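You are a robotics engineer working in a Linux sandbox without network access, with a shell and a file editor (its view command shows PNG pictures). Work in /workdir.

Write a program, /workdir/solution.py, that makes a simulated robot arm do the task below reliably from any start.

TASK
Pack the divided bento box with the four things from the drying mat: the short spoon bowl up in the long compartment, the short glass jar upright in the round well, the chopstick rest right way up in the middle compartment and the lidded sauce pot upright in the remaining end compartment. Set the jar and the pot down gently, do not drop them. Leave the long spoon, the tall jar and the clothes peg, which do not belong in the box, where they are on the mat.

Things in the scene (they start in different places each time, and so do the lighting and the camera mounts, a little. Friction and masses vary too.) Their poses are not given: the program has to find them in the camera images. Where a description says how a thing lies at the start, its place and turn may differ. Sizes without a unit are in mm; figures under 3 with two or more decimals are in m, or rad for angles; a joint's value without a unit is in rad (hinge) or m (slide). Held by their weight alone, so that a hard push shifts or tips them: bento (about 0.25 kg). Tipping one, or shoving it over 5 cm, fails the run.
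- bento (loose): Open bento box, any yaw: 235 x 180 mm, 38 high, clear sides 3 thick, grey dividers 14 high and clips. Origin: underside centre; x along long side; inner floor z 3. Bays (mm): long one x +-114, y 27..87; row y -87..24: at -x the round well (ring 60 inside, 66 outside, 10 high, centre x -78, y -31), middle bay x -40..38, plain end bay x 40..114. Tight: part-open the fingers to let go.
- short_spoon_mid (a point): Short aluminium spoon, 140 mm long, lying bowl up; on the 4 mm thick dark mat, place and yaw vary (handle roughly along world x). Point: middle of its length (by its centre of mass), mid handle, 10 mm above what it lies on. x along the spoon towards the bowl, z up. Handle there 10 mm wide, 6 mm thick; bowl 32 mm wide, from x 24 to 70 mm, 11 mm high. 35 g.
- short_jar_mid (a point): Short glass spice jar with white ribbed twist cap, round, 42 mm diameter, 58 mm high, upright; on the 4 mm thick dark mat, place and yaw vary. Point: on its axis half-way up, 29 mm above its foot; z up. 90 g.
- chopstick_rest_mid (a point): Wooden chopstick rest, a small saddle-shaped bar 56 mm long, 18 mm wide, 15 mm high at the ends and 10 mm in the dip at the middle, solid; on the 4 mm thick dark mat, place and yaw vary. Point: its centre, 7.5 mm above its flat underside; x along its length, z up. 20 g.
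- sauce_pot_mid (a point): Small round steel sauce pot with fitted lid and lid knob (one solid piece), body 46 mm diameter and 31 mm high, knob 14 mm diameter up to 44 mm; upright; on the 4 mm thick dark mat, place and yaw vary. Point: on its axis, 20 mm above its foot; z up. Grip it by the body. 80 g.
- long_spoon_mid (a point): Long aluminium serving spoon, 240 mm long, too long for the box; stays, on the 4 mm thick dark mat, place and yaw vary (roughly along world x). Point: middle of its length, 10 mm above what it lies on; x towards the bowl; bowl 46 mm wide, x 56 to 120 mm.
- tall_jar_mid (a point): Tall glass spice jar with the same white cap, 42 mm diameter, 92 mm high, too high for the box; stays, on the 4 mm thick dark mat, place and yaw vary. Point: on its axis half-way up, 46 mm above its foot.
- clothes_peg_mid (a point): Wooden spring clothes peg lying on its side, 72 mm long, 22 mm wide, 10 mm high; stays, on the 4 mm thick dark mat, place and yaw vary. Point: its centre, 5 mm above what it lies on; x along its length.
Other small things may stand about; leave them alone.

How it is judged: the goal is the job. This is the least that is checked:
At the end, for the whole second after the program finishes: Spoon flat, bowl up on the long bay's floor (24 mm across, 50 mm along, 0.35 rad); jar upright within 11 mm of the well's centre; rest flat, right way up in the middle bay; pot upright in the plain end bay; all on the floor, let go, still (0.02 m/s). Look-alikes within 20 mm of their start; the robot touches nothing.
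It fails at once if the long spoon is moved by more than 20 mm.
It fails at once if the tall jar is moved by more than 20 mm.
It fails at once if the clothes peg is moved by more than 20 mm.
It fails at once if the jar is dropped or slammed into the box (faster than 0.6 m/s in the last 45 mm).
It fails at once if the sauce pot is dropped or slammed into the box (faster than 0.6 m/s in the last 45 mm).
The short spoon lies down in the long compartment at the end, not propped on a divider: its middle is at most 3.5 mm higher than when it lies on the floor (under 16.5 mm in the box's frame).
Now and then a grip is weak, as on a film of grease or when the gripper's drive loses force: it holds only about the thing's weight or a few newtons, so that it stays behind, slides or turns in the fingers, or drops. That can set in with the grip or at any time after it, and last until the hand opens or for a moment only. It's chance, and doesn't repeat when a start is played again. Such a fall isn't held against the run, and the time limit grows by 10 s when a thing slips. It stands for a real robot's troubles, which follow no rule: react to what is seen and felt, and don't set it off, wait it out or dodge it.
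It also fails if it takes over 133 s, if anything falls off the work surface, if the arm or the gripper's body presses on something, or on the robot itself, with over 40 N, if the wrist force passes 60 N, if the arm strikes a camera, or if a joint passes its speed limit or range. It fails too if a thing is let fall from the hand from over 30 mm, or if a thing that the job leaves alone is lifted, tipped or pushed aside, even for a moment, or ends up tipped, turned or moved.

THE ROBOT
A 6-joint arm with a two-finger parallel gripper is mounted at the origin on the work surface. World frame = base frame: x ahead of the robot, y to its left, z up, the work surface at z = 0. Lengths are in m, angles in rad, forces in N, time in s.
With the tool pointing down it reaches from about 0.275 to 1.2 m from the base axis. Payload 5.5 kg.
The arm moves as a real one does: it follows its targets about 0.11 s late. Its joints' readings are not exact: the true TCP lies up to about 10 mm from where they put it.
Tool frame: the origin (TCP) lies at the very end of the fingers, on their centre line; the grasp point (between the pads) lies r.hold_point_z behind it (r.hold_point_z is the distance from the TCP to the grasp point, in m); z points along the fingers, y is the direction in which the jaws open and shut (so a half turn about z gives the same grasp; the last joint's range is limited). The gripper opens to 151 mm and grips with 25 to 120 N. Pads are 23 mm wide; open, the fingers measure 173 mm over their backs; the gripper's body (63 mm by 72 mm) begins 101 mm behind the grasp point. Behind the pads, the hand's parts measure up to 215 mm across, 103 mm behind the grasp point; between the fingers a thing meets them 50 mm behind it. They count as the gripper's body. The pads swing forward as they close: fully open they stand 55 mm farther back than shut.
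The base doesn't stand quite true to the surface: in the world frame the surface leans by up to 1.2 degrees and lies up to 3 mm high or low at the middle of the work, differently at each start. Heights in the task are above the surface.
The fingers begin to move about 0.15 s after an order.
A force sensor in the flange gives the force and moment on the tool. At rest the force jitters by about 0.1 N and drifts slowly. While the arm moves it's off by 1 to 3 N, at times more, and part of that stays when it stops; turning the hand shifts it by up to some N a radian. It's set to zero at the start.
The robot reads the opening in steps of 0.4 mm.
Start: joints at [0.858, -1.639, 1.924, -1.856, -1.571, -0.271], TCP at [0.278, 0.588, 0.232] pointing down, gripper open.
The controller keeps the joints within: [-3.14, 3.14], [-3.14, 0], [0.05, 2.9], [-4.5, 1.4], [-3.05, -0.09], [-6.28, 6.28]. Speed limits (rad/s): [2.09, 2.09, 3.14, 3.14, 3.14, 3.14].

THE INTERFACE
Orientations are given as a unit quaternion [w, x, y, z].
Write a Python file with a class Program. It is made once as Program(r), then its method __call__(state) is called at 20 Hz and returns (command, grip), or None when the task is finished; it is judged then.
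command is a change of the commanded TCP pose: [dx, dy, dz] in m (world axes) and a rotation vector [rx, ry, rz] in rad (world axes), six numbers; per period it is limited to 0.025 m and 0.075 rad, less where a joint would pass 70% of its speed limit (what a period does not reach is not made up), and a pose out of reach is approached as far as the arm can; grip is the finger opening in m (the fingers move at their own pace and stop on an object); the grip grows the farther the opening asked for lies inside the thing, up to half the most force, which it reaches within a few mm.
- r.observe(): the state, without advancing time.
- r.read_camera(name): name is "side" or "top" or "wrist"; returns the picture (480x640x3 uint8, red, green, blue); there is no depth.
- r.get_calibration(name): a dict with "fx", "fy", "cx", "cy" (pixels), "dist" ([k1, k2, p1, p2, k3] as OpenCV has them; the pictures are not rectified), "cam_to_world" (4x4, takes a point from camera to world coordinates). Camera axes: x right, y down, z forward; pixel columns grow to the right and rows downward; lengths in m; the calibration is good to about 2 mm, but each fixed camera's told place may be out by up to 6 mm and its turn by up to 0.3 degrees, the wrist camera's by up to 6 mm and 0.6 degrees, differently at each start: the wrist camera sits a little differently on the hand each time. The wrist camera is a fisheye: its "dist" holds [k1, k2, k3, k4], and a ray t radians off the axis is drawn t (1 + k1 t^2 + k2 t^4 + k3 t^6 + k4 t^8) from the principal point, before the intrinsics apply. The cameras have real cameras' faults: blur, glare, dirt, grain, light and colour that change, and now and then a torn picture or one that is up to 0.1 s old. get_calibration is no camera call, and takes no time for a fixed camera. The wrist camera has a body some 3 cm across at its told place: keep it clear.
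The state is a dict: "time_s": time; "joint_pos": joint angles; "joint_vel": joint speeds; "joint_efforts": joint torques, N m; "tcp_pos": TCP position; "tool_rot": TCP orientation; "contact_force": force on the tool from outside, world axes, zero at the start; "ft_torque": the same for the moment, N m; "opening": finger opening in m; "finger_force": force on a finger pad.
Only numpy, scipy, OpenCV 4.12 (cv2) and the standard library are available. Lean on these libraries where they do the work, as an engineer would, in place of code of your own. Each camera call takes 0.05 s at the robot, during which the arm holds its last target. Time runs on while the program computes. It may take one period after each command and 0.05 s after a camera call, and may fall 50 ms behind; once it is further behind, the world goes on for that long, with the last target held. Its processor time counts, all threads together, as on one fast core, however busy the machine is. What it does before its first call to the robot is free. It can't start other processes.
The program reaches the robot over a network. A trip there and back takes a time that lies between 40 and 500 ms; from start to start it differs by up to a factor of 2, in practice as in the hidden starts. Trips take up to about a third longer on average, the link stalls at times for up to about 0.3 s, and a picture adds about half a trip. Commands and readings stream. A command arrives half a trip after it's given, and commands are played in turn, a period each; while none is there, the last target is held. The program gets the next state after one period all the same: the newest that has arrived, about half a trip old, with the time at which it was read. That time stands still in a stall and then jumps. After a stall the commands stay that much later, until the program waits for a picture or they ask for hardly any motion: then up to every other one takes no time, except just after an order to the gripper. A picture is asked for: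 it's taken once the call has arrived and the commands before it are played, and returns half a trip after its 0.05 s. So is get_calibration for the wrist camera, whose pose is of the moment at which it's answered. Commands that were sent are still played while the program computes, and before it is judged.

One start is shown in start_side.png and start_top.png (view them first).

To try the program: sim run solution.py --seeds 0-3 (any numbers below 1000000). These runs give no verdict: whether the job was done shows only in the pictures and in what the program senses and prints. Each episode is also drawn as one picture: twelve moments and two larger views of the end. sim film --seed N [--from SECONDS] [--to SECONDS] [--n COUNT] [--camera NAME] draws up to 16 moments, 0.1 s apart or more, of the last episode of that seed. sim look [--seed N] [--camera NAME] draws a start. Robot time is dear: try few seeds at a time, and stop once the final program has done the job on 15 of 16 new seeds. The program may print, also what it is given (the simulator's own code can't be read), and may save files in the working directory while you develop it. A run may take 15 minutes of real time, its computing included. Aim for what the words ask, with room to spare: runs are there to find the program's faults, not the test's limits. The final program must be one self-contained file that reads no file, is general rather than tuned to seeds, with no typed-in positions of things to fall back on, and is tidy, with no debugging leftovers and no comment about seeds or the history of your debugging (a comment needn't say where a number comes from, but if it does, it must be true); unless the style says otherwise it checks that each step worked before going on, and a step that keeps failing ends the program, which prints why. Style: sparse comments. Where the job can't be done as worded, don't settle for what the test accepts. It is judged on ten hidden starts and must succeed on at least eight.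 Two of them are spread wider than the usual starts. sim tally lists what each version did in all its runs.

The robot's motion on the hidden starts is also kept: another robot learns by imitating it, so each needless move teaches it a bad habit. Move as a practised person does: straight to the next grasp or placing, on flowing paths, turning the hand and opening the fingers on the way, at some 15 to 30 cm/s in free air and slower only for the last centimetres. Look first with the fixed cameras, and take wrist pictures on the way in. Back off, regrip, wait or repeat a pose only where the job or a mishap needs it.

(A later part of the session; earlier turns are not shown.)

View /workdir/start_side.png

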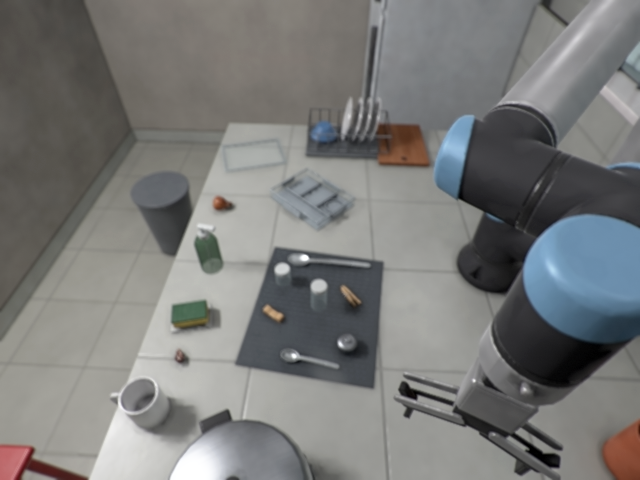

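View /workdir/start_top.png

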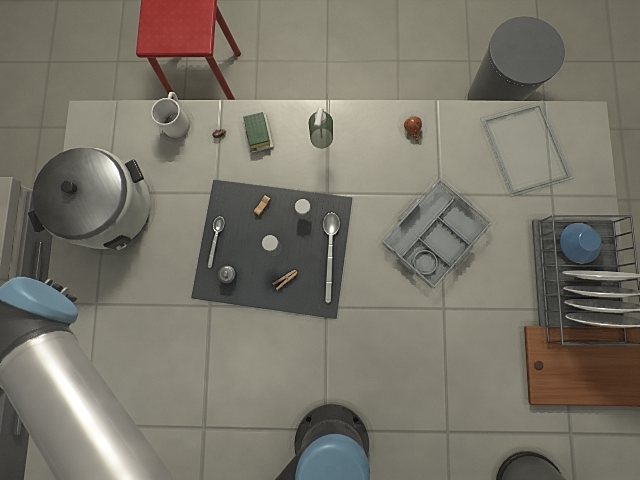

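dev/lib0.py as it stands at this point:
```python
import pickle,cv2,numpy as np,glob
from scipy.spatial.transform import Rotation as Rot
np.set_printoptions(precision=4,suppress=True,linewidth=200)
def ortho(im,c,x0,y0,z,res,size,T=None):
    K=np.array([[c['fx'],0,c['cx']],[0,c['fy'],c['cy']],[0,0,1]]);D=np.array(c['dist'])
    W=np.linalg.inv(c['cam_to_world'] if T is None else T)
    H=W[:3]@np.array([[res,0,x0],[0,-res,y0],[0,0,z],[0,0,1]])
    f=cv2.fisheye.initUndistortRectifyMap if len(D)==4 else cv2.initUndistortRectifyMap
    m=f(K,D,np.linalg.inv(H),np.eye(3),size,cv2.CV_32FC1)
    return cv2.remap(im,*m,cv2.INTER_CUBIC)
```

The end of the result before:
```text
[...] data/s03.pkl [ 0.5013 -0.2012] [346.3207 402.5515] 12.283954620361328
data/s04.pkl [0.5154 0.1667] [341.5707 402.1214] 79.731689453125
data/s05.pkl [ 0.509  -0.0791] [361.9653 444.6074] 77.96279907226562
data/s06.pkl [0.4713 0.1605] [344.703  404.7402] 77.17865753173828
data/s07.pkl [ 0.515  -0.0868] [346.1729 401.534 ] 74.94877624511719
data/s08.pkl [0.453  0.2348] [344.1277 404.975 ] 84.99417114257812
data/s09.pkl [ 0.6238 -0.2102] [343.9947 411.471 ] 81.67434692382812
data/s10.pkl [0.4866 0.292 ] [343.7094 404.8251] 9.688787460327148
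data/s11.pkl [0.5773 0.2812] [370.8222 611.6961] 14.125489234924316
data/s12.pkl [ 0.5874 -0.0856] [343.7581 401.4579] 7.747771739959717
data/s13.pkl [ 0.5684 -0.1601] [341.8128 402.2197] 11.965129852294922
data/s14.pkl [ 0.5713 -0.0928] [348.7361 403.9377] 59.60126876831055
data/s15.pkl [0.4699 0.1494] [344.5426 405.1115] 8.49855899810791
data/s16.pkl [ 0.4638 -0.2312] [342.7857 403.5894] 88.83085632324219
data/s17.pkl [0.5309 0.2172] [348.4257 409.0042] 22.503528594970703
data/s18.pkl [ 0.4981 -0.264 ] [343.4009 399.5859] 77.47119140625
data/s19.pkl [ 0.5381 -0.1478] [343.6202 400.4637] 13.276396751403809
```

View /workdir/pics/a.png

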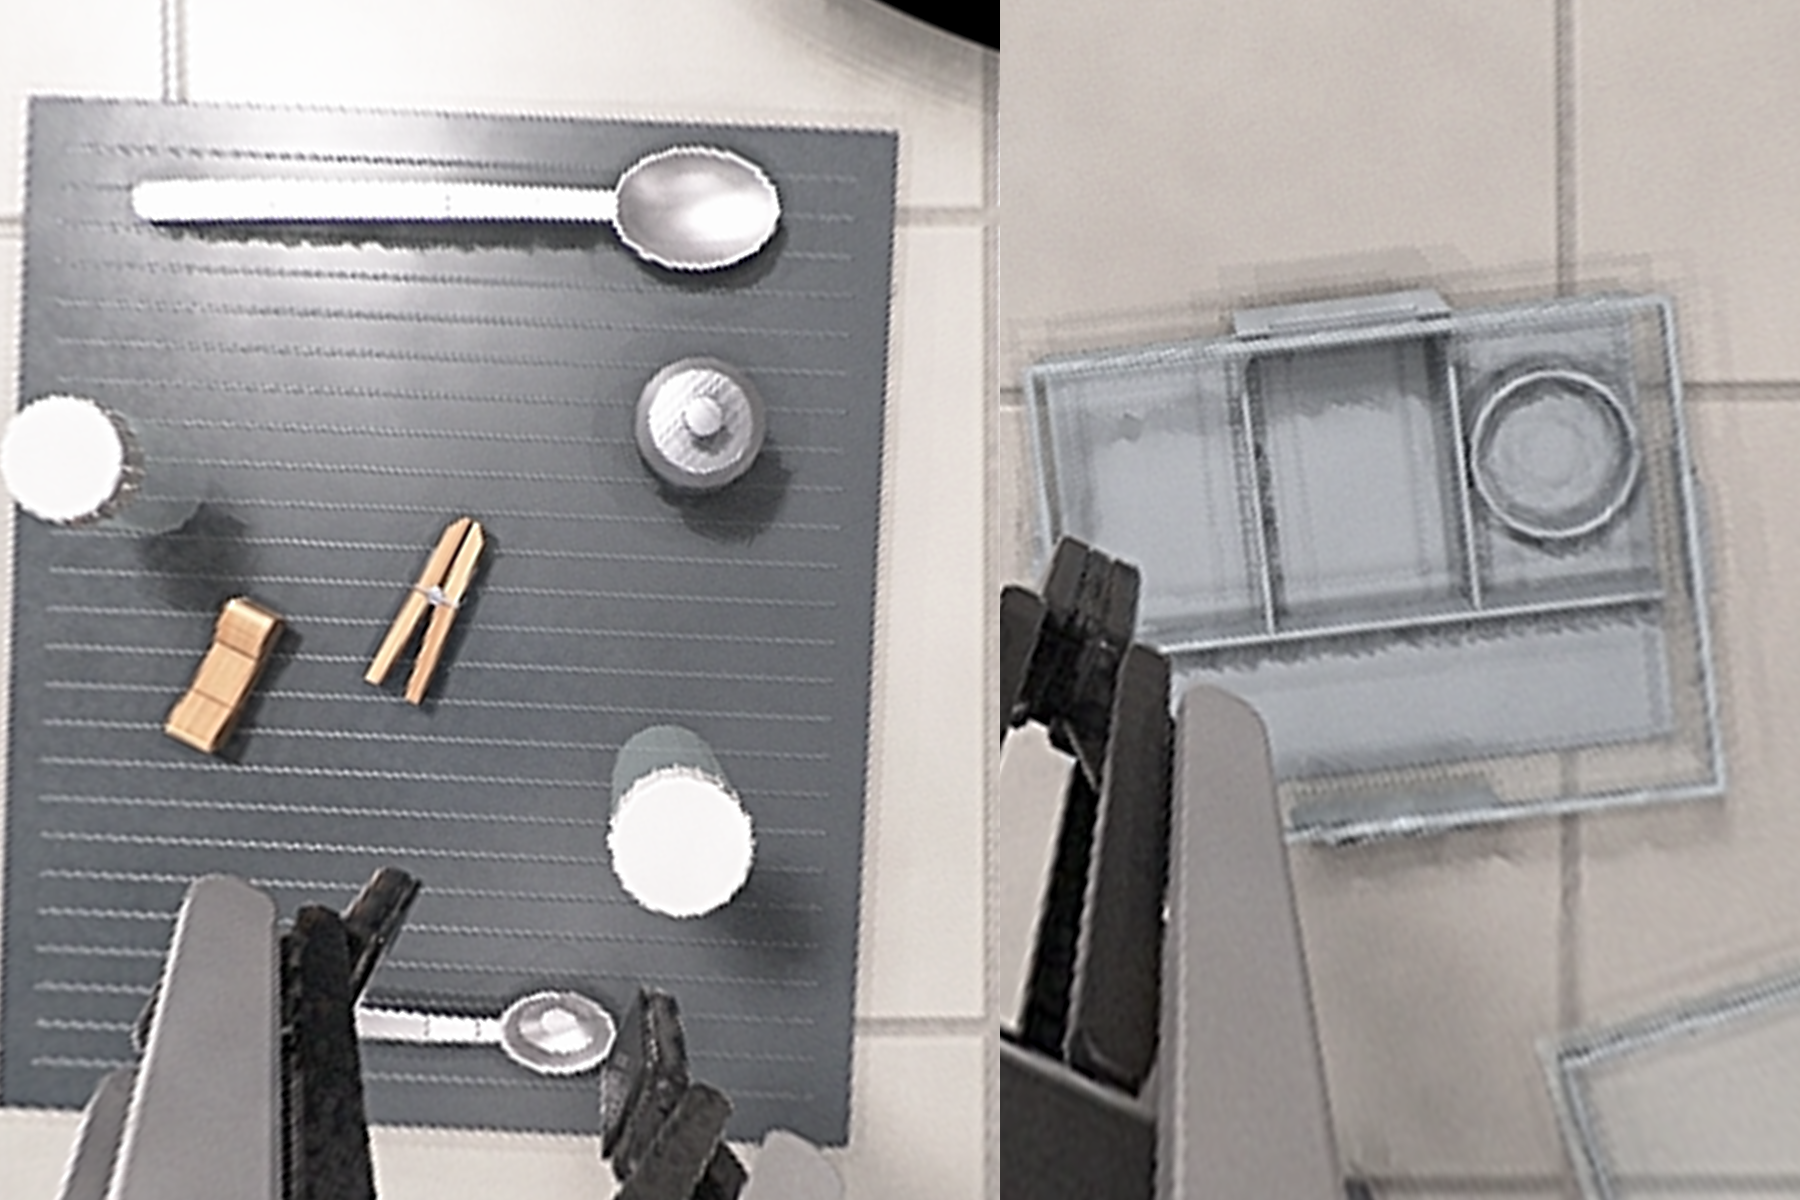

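```bash
cd /workdir; cat > dev/handfit.py <<'E'
from lib0 import *
from scipy.optimize import least_squares
from scipy.ndimage import map_coordinates
recs=[pickle.load(open(f,'rb'))[2] for f in sorted(glob.glob('data/s??.pkl'))]
n,im,c,o=recs[0]
R=Rot.from_quat(o['tool_rot'],scalar_first=True).as_matrix();T=np.eye(4);T[:3,:3]=R;T[:3,3]=o['tcp_pos']
X=np.linalg.inv(T)@c['cam_to_world']; X[:3,3]*=1000
K=np.array([[c['fx'],0,c['cx']],[0,c['fy'],c['cy']],[0,0,1]]);D=np.array(c['dist'])
def proj(P,d):
    Q=(P-X[:3,3]-d[:3])@(Rot.from_rotvec(d[3:]/1000).as_matrix()@X[:3,:3])
    r=np.hypot(Q[:,0],Q[:,1]);t=np.arctan2(r,Q[:,2]);t2=t*t
    s=t*(1+t2*(D[0]+t2*(D[1]+t2*(D[2]+t2*D[3]))))/r
    return Q[:,:2]*s[:,None]*[K[0,0],K[1,1]]+K[:2,2]
def back(u,v,x):
    p=cv2.fisheye.undistortPoints(np.array([[[150+(u+.5)/4.5-.5,255+(v+.5)/4.5-.5]]]),K,D)[0,0]
    d=X[:3,:3]@np.r_[p,1];return X[:3,3]+d*(x-X[0,3])/d[0]
if __name__=='__main__':
  for nm,x,pts in [('A',11.5,[(365,80),(310,165),(1315,70),(1400,155)]),('B',11.5,[(372,70),(418,64),(1270,62),(1308,62)]),('C',-11.5,[(438,172),(1249,168),(1275,205)]),
   ('E',14,[(290,175),(820,305),(1420,152),(1010,297)]),('F',14,[(843,325),(988,320)]),('H',18,[(850,362),(985,357)]),('K',18,[(585,500),(555,695),(1290,455),(1370,610)]),('L',31,[(610,688),(1340,617)]),('M',29,[(525,735),(1385,630),(1460,785)]),('I',22,[(170,205),(720,362),(1140,352),(1560,168),(60,240),(1630,190)])]:
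    print(nm,[back(*p,x).round(1).tolist() for p in pts])
E
python3 dev/handfit.py
```

```text
A [[11.5, -80.0, -67.0], [11.5, -79.8, -94.3], [11.5, 81.6, -65.8], [11.5, 82.8, -95.8]]
B [[11.5, -80.0, -63.3], [11.5, -72.5, -60.5], [11.5, 74.1, -62.0], [11.5, 81.7, -62.6]]
C [[-11.5, -72.7, -57.9], [-11.5, 75.6, -59.9], [-11.5, 75.6, -72.8]]
E [[14.0, -79.8, -101.2], [14.0, -8.4, -125.1], [14.0, 83.8, -99.4], [14.0, 13.2, -124.7]]
F [[14.0, -6.1, -128.7], [14.0, 10.0, -128.7]]
H [[18.0, -6.2, -139.4], [18.0, 7.4, -139.4]]
K [[18.0, -30.1, -158.4], [18.0, -30.1, -179.1], [18.0, 34.2, -157.7], [18.0, 34.6, -177.5]]
L [[31.0, -24.2, -185.9], [31.0, 23.5, -185.4]]
M [[29.0, -29.4, -188.9], [29.0, 27.7, -186.3], [29.0, 28.0, -200.5]]
I [[22.0, -86.5, -122.5], [22.0, -18.8, -143.7], [22.0, 21.5, -144.8], [22.0, 94.6, -120.1], [22.0, -97.9, -132.5], [22.0, 103.0, -128.0]]
```

```bash
cd /workdir; cat > dev/handba.py <<'E'
from handfit import *
import itertools
# segment = f(params); dark side given by 'into' vector pointing to darker side
names='ya zt yp xe ze0 ze1 yf zf xh zh yk xl zl ym xm xt'.split()
p0=np.array([83.5,-55,75.5,14,-96,-120,8,-124,18,-135,32,31,-181,30,29,11.5])
sig=np.array([5,.5,.2,4,9,9,5,9,5,9,2,3,9,5,5,.5])
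def segs(p):
    ya,zt,yp,xe,ze0,ze1,yf,zf,xh,zh,yk,xl,zl,ym,xm,xt=p
    return [((xt,ya,-61),(xt,ya,-84),(0,-1,0),8),((xt,77,zt),(xt,82,zt),(0,0,-1),3),((9,yp,zt),(-9,yp,zt),(0,1,0),8),((-xt,yp,-58),(-xt,yp,-66),(0,1,0),3),
      ((xe,78,ze0),(xe,14,ze1),(0,0,-1),14),((12,yf,zf),(6,yf,zf),(0,1,0),3),((xh,1,zh),(xh,5,zh),(0,0,-1),3),((xh,yk,-157),(xh,yk,-171),(0,-1,0),8),
      ((xl,2,zl),(xl,22,zl),(0,0,1),8)]
def model(p):
    P=[];Tn=[];N=[]
    for a,b,n,k in segs(p):
        for m in (1,-1):
            M=np.array([1,m,1]);P.append(np.linspace(a,b,k)*M);t=(np.array(b)-a)*M;Tn.append(np.tile(t/np.linalg.norm(t),(k,1)));N.append(np.tile(np.array(n)*M,(k,1)))
    return map(np.vstack,(P,Tn,N))
def frame(p,d):
    P,Tn,N=model(p);u=proj(P,d);t=proj(P+Tn*.5,d)-u;n=t[:,::-1]*[1,-1];n/=np.linalg.norm(n,axis=1)[:,None]
    n*=-np.sign(((proj(P+N*.5,d)-u)*n).sum(1))[:,None]
    return u,n
G=[cv2.GaussianBlur(np.sqrt(cv2.cvtColor(r[1],cv2.COLOR_RGB2GRAY).astype(np.float32)),(0,0),.7) for r in recs]
def meas(g,p,d,rng):
    u,n=frame(p,d);s=np.arange(-rng,rng+.01,.25)
    q=u[:,None]+n[:,None]*s[None,:,None]
    f=lambda q:map_coordinates(g,[q[...,1],q[...,0]],order=1)
    gr=f(q+.5*n[:,None])-f(q-.5*n[:,None]);i=gr.argmax(1);v=gr.max(1)
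    return u+n*s[i][:,None],n,np.clip(v/np.median(v),0,1)*(i>0)*(i<len(s)-1)
ds=[]
for g in G:
    gb=cv2.GaussianBlur(g,(0,0),2);gx=cv2.Sobel(gb,-1,1,0);gy=cv2.Sobel(gb,-1,0,1)
    u0,n=frame(p0,np.zeros(6));P=list(model(p0))[0];best=[]
    for d in itertools.product(np.arange(-6,7,1.5),repeat=3):
        u=np.rint(proj(P,np.r_[d,0,0,0])).astype(int).clip(0,[639,479]);best.append((np.tanh((gx[u[:,1],u[:,0]]*n[:,0]+gy[u[:,1],u[:,0]]*n[:,1])/4).mean(),d))
    ds.append(np.r_[max(best)[1],0,0,0])
ds=np.array(ds);p=p0.copy()
for rng in (6,5,4,3,2,2,2):
    M=[meas(g,p,d,rng) for g,d in zip(G,ds)]
    def res(x):
        p=x[:len(p0)];ds=x[len(p0):].reshape(-1,6);P=list(model(p))[0]
        e=np.concatenate([((proj(P,d)-q)*n).sum(1)*w/.4 for d,(q,n,w) in zip(ds,M)])
        return np.r_[np.sign(e)*np.sqrt(2*np.log1p(e*e/2)),(p-p0)/sig,(ds/[2.5,2.5,2.5,4,4,4]).ravel()]
    r=least_squares(res,np.r_[p,ds.ravel()],max_nfev=12);p=r.x[:len(p0)];ds=r.x[len(p0):].reshape(-1,6)
    print(r.cost,dict(zip(names,p.round(1).tolist())))
print(ds.round(1));print(ds.mean(0),ds.std(0))
C=np.linalg.inv(r.jac.T@r.jac);print(np.sqrt(np.diag(C))[:len(p0)+6])
out=[]
for i in (0,1,6,12):
    a=cv2.resize((255*(recs[i][1]/255.)**.6).astype(np.uint8)[255:430,190:490],None,fx=3,fy=3,interpolation=cv2.INTER_CUBIC)
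    for u in frame(p,ds[i])[0]: cv2.circle(a,tuple(np.rint((u-[190,255]+.5)*3-.5).astype(int).tolist()),1,(255,0,0),-1)
    out.append(a)
cv2.imwrite('pics/a.png',np.vstack([np.hstack(out[:2]),np.hstack(out[2:])])[...,::-1])
E
time python3 dev/handba.py
```

View /workdir/pics/a.png

```text
842.0615850402532 {'ya': 85.1, 'zt': -55.8, 'yp': 75.7, 'xe': 14.4, 'ze0': -99.1, 'ze1': -120.1, 'yf': 8.2, 'zf': -124.3, 'xh': 16.8, 'zh': -133.5, 'yk': 33.8, 'xl': 24.8, 'zl': -178.6, 'ym': 30.0, 'xm': 29.0, 'xt': 11.0}
781.8158497129114 {'ya': 85.2, 'zt': -55.8, 'yp': 75.7, 'xe': 14.5, 'ze0': -99.0, 'ze1': -120.1, 'yf': 8.2, 'zf': -124.4, 'xh': 16.7, 'zh': -133.3, 'yk': 33.8, 'xl': 22.6, 'zl': -177.1, 'ym': 30.0, 'xm': 29.0, 'xt': 11.0}
697.3367805692225 {'ya': 85.2, 'zt': -55.8, 'yp': 75.7, 'xe': 14.4, 'ze0': -99.0, 'ze1': -120.1, 'yf': 8.3, 'zf': -124.2, 'xh': 16.5, 'zh': -133.1, 'yk': 33.9, 'xl': 22.9, 'zl': -177.3, 'ym': 30.0, 'xm': 29.0, 'xt': 11.0}
606.0196432353086 {'ya': 85.1, 'zt': -55.8, 'yp': 75.7, 'xe': 14.5, 'ze0': -99.2, 'ze1': -120.2, 'yf': 8.2, 'zf': -124.5, 'xh': 16.6, 'zh': -133.2, 'yk': 33.9, 'xl': 23.1, 'zl': -177.5, 'ym': 30.0, 'xm': 29.0, 'xt': 11.0}
560.9840676114156 {'ya': 85.2, 'zt': -55.8, 'yp': 75.7, 'xe': 14.2, 'ze0': -98.9, 'ze1': -119.8, 'yf': 8.2, 'zf': -124.3, 'xh': 16.5, 'zh': -133.1, 'yk': 33.9, 'xl': 22.2, 'zl': -176.9, 'ym': 30.0, 'xm': 29.0, 'xt': 11.0}
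541.3530745014468 {'ya': 85.1, 'zt': -55.8, 'yp': 75.7, 'xe': 14.3, 'ze0': -98.9, 'ze1': -119.8, 'yf': 8.2, 'zf': -124.4, 'xh': 16.5, 'zh': -133.1, 'yk': 33.9, 'xl': 22.2, 'zl': -176.9, 'ym': 30.0, 'xm': 29.0, 'xt': 11.0}
542.9390465918979 {'ya': 85.1, 'zt': -55.8, 'yp': 75.7, 'xe': 14.3, 'ze0': -99.0, 'ze1': -119.9, 'yf': 8.2, 'zf': -124.3, 'xh': 16.5, 'zh': -133.1, 'yk': 33.9, 'xl': 22.0, 'zl': -176.8, 'ym': 30.0, 'xm': 29.0, 'xt': 11.0}
[[ 2.  -3.   1.5 -6.1  4.2  1.6]
 [ 1.7  3.8  0.5  0.1  2.4  2.2]
 [ 3.9 -0.8 -0.5  6.5 -0.6 -4. ]
 [-1.4 -1.2  2.1 -3.6  3.2 -0.9]
 [-1.1 -0.3 -4.7 -0.4 -0.5  3.4]
 [-3.5 -1.7 -2.6  4.4 -6.5 -4.5]
 [-1.4 -2.4  3.6 -2.   7.4  1.4]
 [-0.6  1.9  0.9  2.   2.1  5. ]
 [ 0.4  2.2  1.   6.8  3.4 -2.8]
 [-0.1 -2.5  2.   3.4 -6.4  0.4]
 [ 2.9  3.  -2.7 -3.3  1.6  1.3]
 [ 3.8 -1.  -2.   9.4  4.4 -1.6]
 [-2.8 -0.5  3.4 -2.6  0.  -3.1]
 [ 0.1 -2.7  2.7  5.2 -4.9  0.2]
 [ 2.  -2.2  1.2 -3.3 -1.3 -0.4]
 [-2.5  4.5  2.8 -2.9  7.3 -1.5]
 [ 1.8  0.9  2.9  3.6  3.3 -2.3]
 [-4.1  0.8  3.3  6.3 -0.3 -6.6]
 [ 2.3 -1.5  3.9  0.9  1.8 -4.5]
 [ 1.7  2.   0.5 -0.9 -6.1 -7.1]]
[ 0.2535 -0.0376  0.9868  1.1814  0.7409 -1.1944] [2.316  2.2293 2.3308 4.2278 4.0582 3.1489]
[0.1888 0.4054 0.1611 0.4566 0.6761 0.6694 0.0486 0.5735 0.4348 0.6147 0.2006 0.9586 0.7162 5.     5.     0.0495 0.3107 0.2294 0.4338 0.9776 1.6202 1.2705]

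real	0m14.174s
user	0m40.376s
sys	0m0.176s
```

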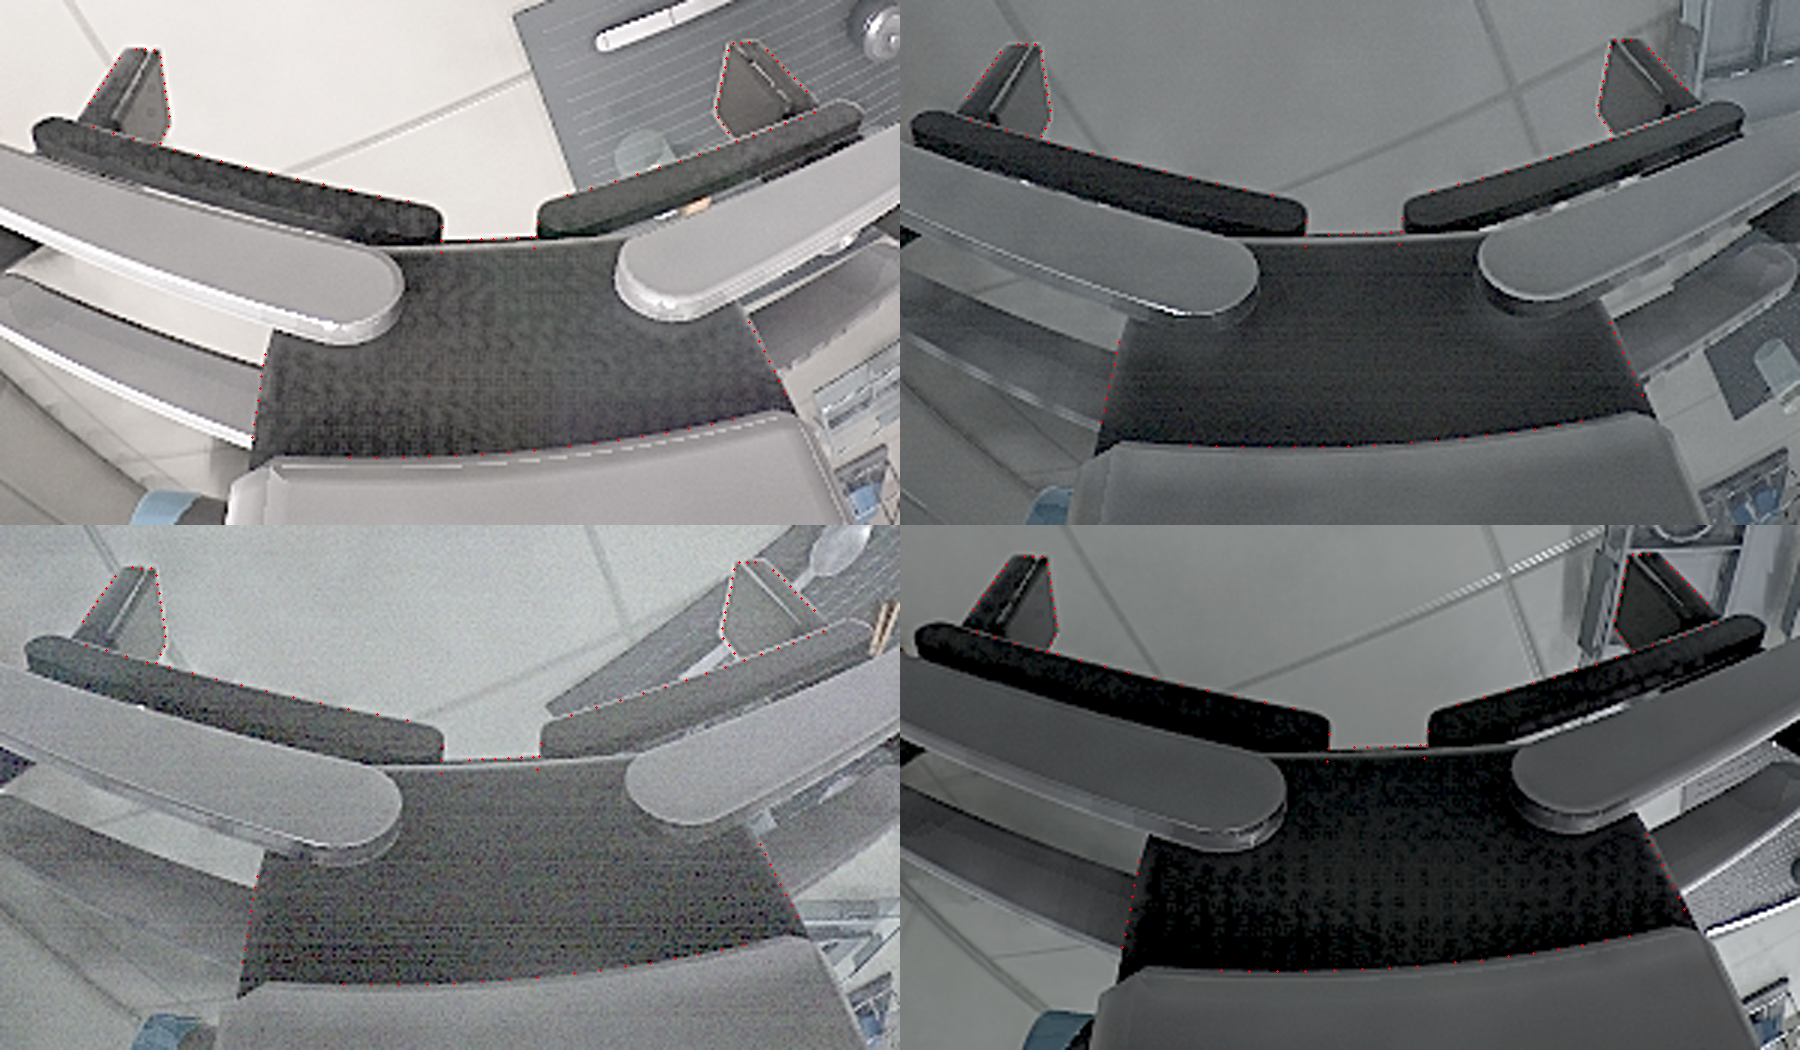

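```bash
cd /workdir; cat > dev/vision.py <<'E'
"""Packs the bento box with the short jar, the sauce pot, the chopstick rest and the short spoon.

Things are found by matching their outlines to the edges in the pictures. The fixed cameras
give the layout; a wrist picture on each way in gives the last millimetres.
"""
from dataclasses import dataclass

import cv2
import numpy as np
from scipy.ndimage import map_coordinates
from scipy.optimize import least_squares
from scipy.spatial.transform import Rotation

cv2.setNumThreads(1)
MM = 0.001
DT = 0.05


# ---------------------------------------------------------------- poses

def pose(x=0.0, y=0.0, z=0.0, yaw=0.0, pitch=0.0, roll=0.0):
    T = np.eye(4)
    T[:3, :3] = Rotation.from_euler("ZYX", [yaw, pitch, roll]).as_matrix()
    T[:3, 3] = x, y, z
    return T


def twist(v):
    T = np.eye(4)
    T[:3, :3] = cv2.Rodrigues(np.array(v[3:], float))[0]
    T[:3, 3] = v[:3]
    return T


def apply(T, points):
    return points @ np.swapaxes(T[..., :3, :3], -1, -2) + (T[..., None, :3, 3] if T.ndim > 2 else T[:3, 3])


def yaw_of(T):
    return np.arctan2(T[1, 0], T[0, 0])


def wrap(angle):
    return (angle + np.pi) % (2 * np.pi) - np.pi


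inv = np.linalg.inv


# ---------------------------------------------------------------- outlines

@dataclass
class Outline:
    """Edge points. Seen from the camera, the brighter side is left of `along` if `signed`.
    Where a side wall faces the camera, the edge is seen `wall` lower, at its foot."""
    points: np.ndarray
    along: np.ndarray
    wall: np.ndarray
    signed: bool = True

    def __add__(self, other):
        return Outline(np.vstack([self.points, other.points]), np.vstack([self.along, other.along]),
                       np.r_[self.wall, other.wall], self.signed)

    def unsigned(self):
        return Outline(self.points, self.along, self.wall, False)

    def seen_from(self, eye):
        outward = self.along[:, 1::-1] * [1, -1]
        facing = ((eye[:2] - self.points[:, :2]) * outward).sum(1) > 0
        return self.points - np.outer(self.wall * facing, [0, 0, 1])


def line(corners, z=None, wall=0.0, step=3.0, closed=False):
    """Outline along a polyline given in mm."""
    c = np.array(corners, float)
    if z is not None:
        c = np.c_[c, np.full(len(c), z)]
    if closed:
        c = np.vstack([c, c[0]])
    legs = np.diff(c, axis=0)
    lengths = np.linalg.norm(legs, axis=1)
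    ends = np.cumsum(lengths)
    n = max(2, round(ends[-1] / step))
    s = (np.arange(n) + 0.5) * ends[-1] / n
    i = np.searchsorted(ends, s)
    along = legs[i] / lengths[i, None]
    return Outline((c[i + 1] - along * (ends[i] - s)[:, None]) * MM, along, np.full(n, wall * MM))


def oval(rx, ry, z, x=0.0, y=0.0, wall=0.0, step=3.0, gap=0.0):
    a = np.linspace(gap - np.pi, np.pi - gap, 90)
    return line(np.c_[x + rx * np.cos(a), y + ry * np.sin(a)], z, wall, step)


def rectangle(hx, hy, z, wall=0.0, step=3.0):
    return line([(-hx, -hy), (hx, -hy), (hx, hy), (-hx, hy)], z, wall, step, closed=True)


def spoon_outline(half, bowl_from, bowl_width, neck, butt, z):
    rx = (half - bowl_from) / 2
    handle = [(bowl_from, neck), (4 - half, butt), (-half, 2), (-half, -2), (4 - half, -butt), (bowl_from, -neck)]
    return line(handle, z, wall=3, step=4) + oval(rx, bowl_width / 2, z, x=half - rx, gap=0.3)


def hand_outline():
    """Edges of the fully open hand in the tool frame, measured in wrist pictures."""
    edges = [((11, 85.1, -84), (11, 85.1, -61)), ((11, 82, -55.8), (11, 77, -55.8)),
             ((9, 75.7, -55.8), (-9, 75.7, -55.8)), ((-11, 75.7, -58), (-11, 75.7, -66)),
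             ((14.3, 78, -99), (14.3, 14, -119.9)), ((12, 8.2, -124.3), (6, 8.2, -124.3)),
             ((16.5, 5, -133.1), (16.5, 1, -133.1)), ((16.5, 33.9, -171), (16.5, 33.9, -157)),
             ((22, 2, -176.8), (22, 22, -176.8))]
    parts = [line(e[::-1], step=2.5) for e in edges] + [line(np.array(e) * [1, -1, 1], step=2.5) for e in edges]
    return sum(parts[1:], parts[0])


MAT_HALF, MAT_TOP = np.array([0.170, 0.200]), 0.004
MAT = line([(-170, -200), (-170, 200), (170, 200), (170, -200)], 4, step=8, closed=True)
BOX_RIM = rectangle(116, 88.5, 38, step=6)
BOX_DIVIDERS = (line([(-112, 25.5), (112, 25.5)], 14, step=4) + line([(-41.5, -84), (-41.5, 22)], 14, step=4)
                + line([(39, -84), (39, 22)], 14, step=4))
BOX_RING = oval(31.5, 31.5, 10, -78, -31, step=3)
BOX = (BOX_RIM + BOX_DIVIDERS + BOX_RING).unsigned()
HAND = hand_outline()
OUTLINES = {
    "long spoon": spoon_outline(120, 56, 46, 5.5, 8, 15),
    "spoon": spoon_outline(70, 24, 32, 4, 6, 11),
    "jar": oval(21, 21, 58, wall=10),
    "tall jar": oval(21, 21, 92, wall=10),
    "rest": rectangle(28, 9, 13, wall=12),
    "peg": line([(-36, -11), (0, -7.5), (26, -7), (36, -3), (36, 3), (26, 7), (0, 7.5), (-36, 11), (-36, 6),
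                 (-14, 1.5)], 10, wall=6) + line([(-14, -1.5), (-36, -6), (-36, -11)], 10),
    "pot": oval(23, 23, 30, wall=6),
}


# ---------------------------------------------------------------- pictures

def edge_field(grey, blur, soft=2.0):
    """Brightness gradient, saturated so that every clear edge counts about 1."""
    g = cv2.GaussianBlur(grey, (0, 0), blur)
    field = np.dstack(cv2.spatialGradient(g) if g.dtype == np.uint8 else [cv2.Sobel(g, -1, 1, 0), cv2.Sobel(g, -1, 0, 1)])
    size = cv2.magnitude(field[..., 0], field[..., 1])
    floor = soft * np.percentile(size[::3, ::3], 60) + 0.1
    return field / np.sqrt(size ** 2 + np.float32(floor) ** 2)[..., None]


def doubled(v):
    """Vectors with their angles doubled, so that opposite ones agree."""
    x, y = v[..., 0], v[..., 1]
    return np.stack([x * x - y * y, 2 * x * y], -1)


class View:
    def __init__(self, picture, calibration, camera):
        c = calibration
        self.K = np.array([[c["fx"], 0, c["cx"]], [0, c["fy"], c["cy"]], [0, 0, 1]])
        self.dist = np.array(c["dist"], float)
        self.fisheye = len(self.dist) == 4
        self.camera = camera
        self.picture = picture
        self.grey = np.sqrt(cv2.cvtColor(picture, cv2.COLOR_RGB2GRAY).astype(np.float32) + 4)
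        self.smooth = cv2.GaussianBlur(self.grey, (0, 0), 0.7)
        self.field = edge_field(self.grey, 1.0)
        self.visible = np.zeros(self.grey.shape, np.uint8)
        self.visible[4:-4, 4:-4] = 1

    def project(self, points, T):
        """Pixels of points given in the frame (or stack of frames) T."""
        p = apply(inv(self.camera) @ T, points)
        p[..., 2] = np.maximum(p[..., 2], 1e-3)
        flat, zero = p.reshape(-1, 1, 3), np.zeros(3)
        if self.fisheye:
            uv = cv2.fisheye.distortPoints(flat[..., :2] / flat[..., 2:], self.K, self.dist)
        else:
            uv = cv2.projectPoints(flat, zero, zero, self.K, self.dist)[0]
        return uv.reshape(p.shape[:-1] + (2,))

    def hide(self, points, T, margin=3):
        hull = cv2.convexHull(self.project(points, T).clip(-2000, 2000).round().astype(np.int32))
        cv2.fillConvexPoly(self.visible, hull, 0)
        cv2.polylines(self.visible, [hull], True, 0, 2 * margin)

    def sample(self, image, uv, how=cv2.INTER_LINEAR):
        uv = np.ascontiguousarray(uv, np.float32)
        return cv2.remap(image, uv.reshape(-1, uv.shape[-2], 2), None, how).reshape(uv.shape[:-1] + image.shape[2:])

    def edges(self, outline, T):
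        """The outline's points as seen at pose T, their pixels and normals towards the bright side."""
        points = outline.seen_from((inv(T if T.ndim == 2 else T[len(T) // 2]) @ self.camera)[:3, 3])
        uv = self.project(points, T)
        normal = (self.project(points + outline.along * MM, T) - uv)[..., ::-1] * [1, -1]
        return points, uv, normal / (np.linalg.norm(normal, axis=-1, keepdims=True) + 1e-9)

    def score(self, outline, T):
        """How well the visible part of the outline lies on edges, up to 1."""
        _, uv, normal = self.edges(outline, T)
        g = self.sample(self.field, uv)
        agreement = (g * normal).sum(-1) if outline.signed else (doubled(g) * doubled(normal)).sum(-1)
        seen = self.sample(self.visible, uv, cv2.INTER_NEAREST)
        return (agreement * seen).sum(-1) / np.maximum(seen.sum(-1), 0.5 * len(outline.points))

    def share_seen(self, outline, T):
        return self.sample(self.visible, self.project(outline.points, T), cv2.INTER_NEAREST).mean()

    def flatten(self, image, frame, half, z, res):
        """The picture as a map of the plane at height z of a frame; columns run along x, rows along y."""
        n = np.ceil(np.asarray(half) / res).astype(int)
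        plane = np.array([[res, 0, -n[0] * res], [0, res, -n[1] * res], [0, 0, z], [0, 0, 1]])
        make = cv2.fisheye.initUndistortRectifyMap if self.fisheye else cv2.initUndistortRectifyMap
        maps = make(self.K, self.dist, inv((inv(self.camera) @ frame)[:3] @ plane), np.eye(3),
                    tuple(int(k) for k in 2 * n + 1), cv2.CV_32FC1)
        return (cv2.remap(image, *maps, cv2.INTER_LINEAR, borderMode=cv2.BORDER_REPLICATE),
                cv2.remap(self.visible, *maps, cv2.INTER_NEAREST))

    def search(self, outline, frame, half, yaws, res, count=1, apart=0.03):
        """Best poses of an outline on a frame's xy plane, within `half` of its origin."""
        z = outline.points[:, 2].mean()
        eye = (inv(frame) @ self.camera)[:3, 3]
        pad = int(1.15 * np.hypot(*outline.points[:, :2].T).max() / res + 0.012 / res)
        grey, visible = self.flatten(self.smooth, frame, np.add(half, (pad * res,) * 2), z, res)
        field = edge_field(grey, 0.8) * visible[..., None]
        if not outline.signed:
            field = cv2.GaussianBlur(doubled(field), (0, 0), 0.7)
        best = None
        for yaw in yaws:
            R = pose(yaw=yaw)[:3, :3]
            p = outline.seen_from(eye @ R) @ R.T
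            xy = eye[:2] + (p[:, :2] - eye[:2]) * ((eye[2] - z) / (eye[2] - p[:, 2:]))
            cell = (np.rint(xy / res).astype(int) + pad).clip(0, 2 * pad)
            normal = (outline.along @ R.T)[:, 1::-1] * [-1, 1]
            template = np.zeros((2 * pad + 1, 2 * pad + 1, 2), np.float32)
            np.add.at(template, (cell[:, 1], cell[:, 0]), normal if outline.signed else doubled(normal))
            scores = cv2.matchTemplate(field, template, cv2.TM_CCORR)
            if best is None:
                best, best_yaw = scores, np.full(scores.shape, yaw)
            best_yaw[scores > best] = yaw
            best = np.maximum(best, scores)
        found = []
        for _ in range(count):
            cell = cv2.minMaxLoc(best)[3]
            x, y = (np.array(cell) - np.array(best.shape[::-1]) // 2) * res
            found.append(frame @ pose(x, y, 0, best_yaw[cell[::-1]]))
            cv2.circle(best, cell, int(apart / res), -1e9, -1)
        return found

    def fit(self, outline, T, sigma, reaches=(4, 2), prior=None, lines=False):
        """Pulls an outline onto the nearest edges (or thin lines). `sigma` says how far its pose
        may be from the prior one, along and about its own axes; a zero holds that one fixed."""
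        prior = T if prior is None else prior
        sigma = np.array(sigma, float)
        start = inv(prior) @ T
        v = np.r_[start[:3, 3], cv2.Rodrigues(start[:3, :3])[0].ravel()] / np.where(sigma > 0, sigma, np.inf)
        for reach in reaches:
            points, uv, normal = self.edges(outline, prior @ twist(v * sigma))
            steps = np.arange(-reach, reach + 0.01, 0.25)
            across = uv[:, None] + normal[:, None] * steps[:, None]

            def grey(shift):
                q = across + shift * normal[:, None]
                return map_coordinates(self.smooth, [q[..., 1], q[..., 0]], order=1, mode="nearest")

            response = 2 * grey(0) - grey(-2) - grey(2) if lines else grey(0.5) - grey(-0.5)
            if not (outline.signed or lines):
                response = np.abs(response)
            i = response.argmax(1)
            good = (self.sample(self.visible, across, cv2.INTER_NEAREST).all(1) & (i > 0) & (i < len(steps) - 1)
                    & (response.max(1) > 0))
            if good.sum() < 8:
                break
            strength = response.max(1)[good]
            weight = np.minimum(strength / np.median(strength), 1) / 0.5
            points, normal, target = points[good], normal[good], (uv + normal * steps[i, None])[good]

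            def residuals(v):
                e = ((self.project(points, prior @ twist(v * sigma)) - target) * normal).sum(1) * weight
                return np.r_[np.sign(e) * np.sqrt(2 * np.log1p(e * e / 2)), v]

            v = least_squares(residuals, v, method="lm", xtol=1e-2, ftol=1e-3, max_nfev=40).x
        return prior @ twist(v * sigma)


def turns(step, span=360):
    return np.radians(np.arange(0, span, step))


def around(span, step):
    return np.radians(np.arange(-span, span + step / 2, step))


def shifts(x, y, z):
    grid = np.stack(np.meshgrid(x, y, z), -1).reshape(-1, 3)
    T = np.tile(np.eye(4), (len(grid), 1, 1))
    T[:, :3, 3] = grid
    return T


def calibrate_mount(view):
    """The wrist camera's true pose on the hand, from a view of the open hand in the tool frame."""
    steps = np.arange(-6, 6.1, 1.5) * MM
    guesses = shifts(steps, steps, steps)
    T = guesses[view.score(HAND, guesses).argmax()]
    pivot = pose(*view.camera[:3, 3])
    about_camera = Outline(HAND.points - pivot[:3, 3], HAND.along, HAND.wall)
    T = view.fit(about_camera, T @ pivot, [0.0025] * 3 + [0.004] * 3, (5, 3, 2, 2), prior=pivot) @ inv(pivot)
    return inv(T) @ view.camera, view.score(HAND, T)


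WORK_CENTRE, WORK_HALF = pose(0.55, 0.0), (0.25, 0.48)
ON_PLANE = [0.005, 0.005, 0, 0, 0, 0.1]
YAWS = {"long spoon": turns(3), "spoon": turns(4), "rest": turns(7.5, 180), "peg": turns(7.5)}


def best_of(view, outline, poses):
    return max(poses, key=lambda T: view.score(outline, T))


def find_mat(top):
    T = top.search(MAT, WORK_CENTRE, WORK_HALF, turns(2, 180), 0.004)[0]
    return top.fit(MAT, T, [0.01, 0.01, 0.006, 0.01, 0.01, 0.05], (4, 2, 2))


def find_box(top, mat):
    level = mat @ pose(*apply(inv(mat), WORK_CENTRE[:3, 3])[:2], 0, -yaw_of(mat))
    rough = top.search(BOX, level, WORK_HALF, turns(4), 0.004, count=4, apart=0.06)
    fine = [top.search(BOX, T @ pose(yaw=flip), (0.012, 0.012), around(4, 2), 0.002)[0]
            for T in rough for flip in (0, np.pi)]
    return best_of(top, BOX, fine)
E
cat > dev/t1.py <<'E'
from vision import *
import pickle,glob,time,sys
np.set_printoptions(precision=4,suppress=True,linewidth=200)
def draw(im,v,o,T,col,k=1):
    for u in v.edges(o,T)[1]: cv2.circle(im,tuple(np.rint((u+.5)*k-.5).astype(int).tolist()),0,col,-1)
out=[]
for f in sorted(glob.glob('data/s??.pkl')):
    rec=pickle.load(open(f,'rb'));t=time.time()
    top=View(rec[0][1],rec[0][2],rec[0][2]['cam_to_world'])
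    n,im,c,o=rec[2];T=np.eye(4);T[:3,:3]=Rotation.from_quat(o['tool_rot'],scalar_first=True).as_matrix();T[:3,3]=o['tcp_pos']
    X=inv(T)@c['cam_to_world'];M,s=calibrate_mount(View(im,c,X));t1=time.time()
    mat=find_mat(top);t2=time.time();box=find_box(top,mat);t3=time.time()
    print(f,((M-X)[:3,3]*1000).round(1),'%.2f'%s,mat[:3,3],mat[:2,2],'%.2f box %.2f flip %.2f'%(top.score(MAT,mat),top.score(BOX,box),top.score(BOX,box@pose(yaw=np.pi))),np.round([t1-t,t2-t1,t3-t2],2))
    im=rec[0][1].copy();draw(im,top,MAT,mat,(255,0,0));draw(im,top,BOX,box,(255,0,0));out.append(im[110:370,110:560])
cv2.imwrite('pics/a.png',np.vstack([np.hstack(out[i:i+4]) for i in range(0,20,4)])[...,::-1])
E
export OMP_NUM_THREADS=1; python3 dev/t1.py
```

View /workdir/pics/a.png

```text
data/s00.pkl [ 2.  -3.2  1.4] 0.85 [0.458 0.252 0.   ] [-0. -0.] 0.94 box 0.38 flip 0.03 [0.04 0.48 0.46]
data/s01.pkl [1.6 3.4 0.5] 0.90 [ 0.6209 -0.1007 -0.0067] [ 0.0164 -0.0018] 0.99 box 0.40 flip 0.11 [0.03 0.48 0.45]
data/s02.pkl [ 3.8 -0.9 -0.5] 0.81 [0.578 0.172 0.   ] [ 0. -0.] 0.95 box 0.39 flip 0.15 [0.03 0.48 0.45]
data/s03.pkl [-1.4 -1.1  2.1] 0.83 [ 0.5016 -0.201  -0.0016] [-0.0147 -0.0021] 0.99 box 0.57 flip 0.19 [0.03 0.49 0.45]
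data/s04.pkl [-0.9 -0.3 -4.6] 0.83 [ 0.518  0.168 -0.   ] [0. 0.] 0.99 box 0.52 flip 0.12 [0.03 0.47 0.44]
data/s05.pkl [-3.7 -1.8 -2.6] 0.88 [ 0.5256 -0.0994 -0.0072] [ 0.0004 -0.0139] 0.99 box 0.49 flip 0.13 [0.03 0.48 0.45]
data/s06.pkl [-1.4 -2.5  3.6] 0.81 [0.47 0.16 0.  ] [-0.  0.] 0.96 box 0.37 flip 0.18 [0.03 0.48 0.45]
data/s07.pkl [-0.7  2.   0.9] 0.91 [ 0.5165 -0.0866 -0.0013] [-0.0104 -0.0143] 0.99 box 0.67 flip 0.19 [0.03 0.48 0.44]
data/s08.pkl [0.5 2.  0.9] 0.88 [ 0.4541  0.2331 -0.0014] [-0.0014  0.0008] 0.99 box 0.39 flip 0.16 [0.03 0.48 0.45]
data/s09.pkl [-0.3 -2.4  1.9] 0.86 [ 0.6276 -0.2114 -0.0032] [0.0122 0.0068] 0.95 box 0.51 flip 0.17 [0.03 0.48 0.45]
data/s10.pkl [ 2.9  2.9 -2.8] 0.84 [0.4865 0.2916 0.0008] [ 0.0141 -0.0112] 0.99 box 0.47 flip 0.16 [0.03 0.49 0.45]
data/s11.pkl [ 4.2 -1.2 -2.1] 0.83 [ 0.542  0.184 -0.   ] [ 0. -0.] 0.96 box 0.43 flip 0.17 [0.03 0.48 0.45]
data/s12.pkl [-2.7 -0.5  3.4] 0.86 [ 0.586 -0.088  0.   ] [-0. -0.] 0.97 box 0.62 flip 0.13 [0.03 0.49 0.45]
data/s13.pkl [-0.2 -2.7  2.7] 0.82 [ 0.57 -0.16 -0.  ] [0. 0.] 0.98 box 0.54 flip 0.16 [0.03 0.49 0.45]
data/s14.pkl [ 1.9 -2.1  1.2] 0.86 [ 0.57  -0.096  0.   ] [-0.  0.] 0.98 box 0.63 flip 0.22 [0.03 0.48 0.45]
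data/s15.pkl [-2.4  4.5  2.7] 0.88 [ 0.4699  0.1476 -0.0006] [ 0.0006 -0.0106] 0.99 box 0.69 flip 0.18 [0.03 0.48 0.45]
data/s16.pkl [1.8 0.8 2.9] 0.84 [ 0.462 -0.232  0.   ] [-0.  0.] 0.96 box 0.40 flip 0.06 [0.03 0.49 0.46]
data/s17.pkl [-4.4  0.8  3.3] 0.81 [0.534 0.216 0.   ] [-0. -0.] 0.98 box 0.40 flip 0.12 [0.03 0.49 0.46]
data/s18.pkl [ 2.2 -1.3  3.8] 0.87 [ 0.498 -0.264 -0.   ] [-0. -0.] 0.98 box 0.55 flip 0.19 [0.03 0.5  0.46]
data/s19.pkl [1.5 2.1 0.4] 0.88 [ 0.538 -0.148 -0.   ] [0. 0.] 0.98 box 0.59 flip 0.16 [0.03 0.51 0.46]
```

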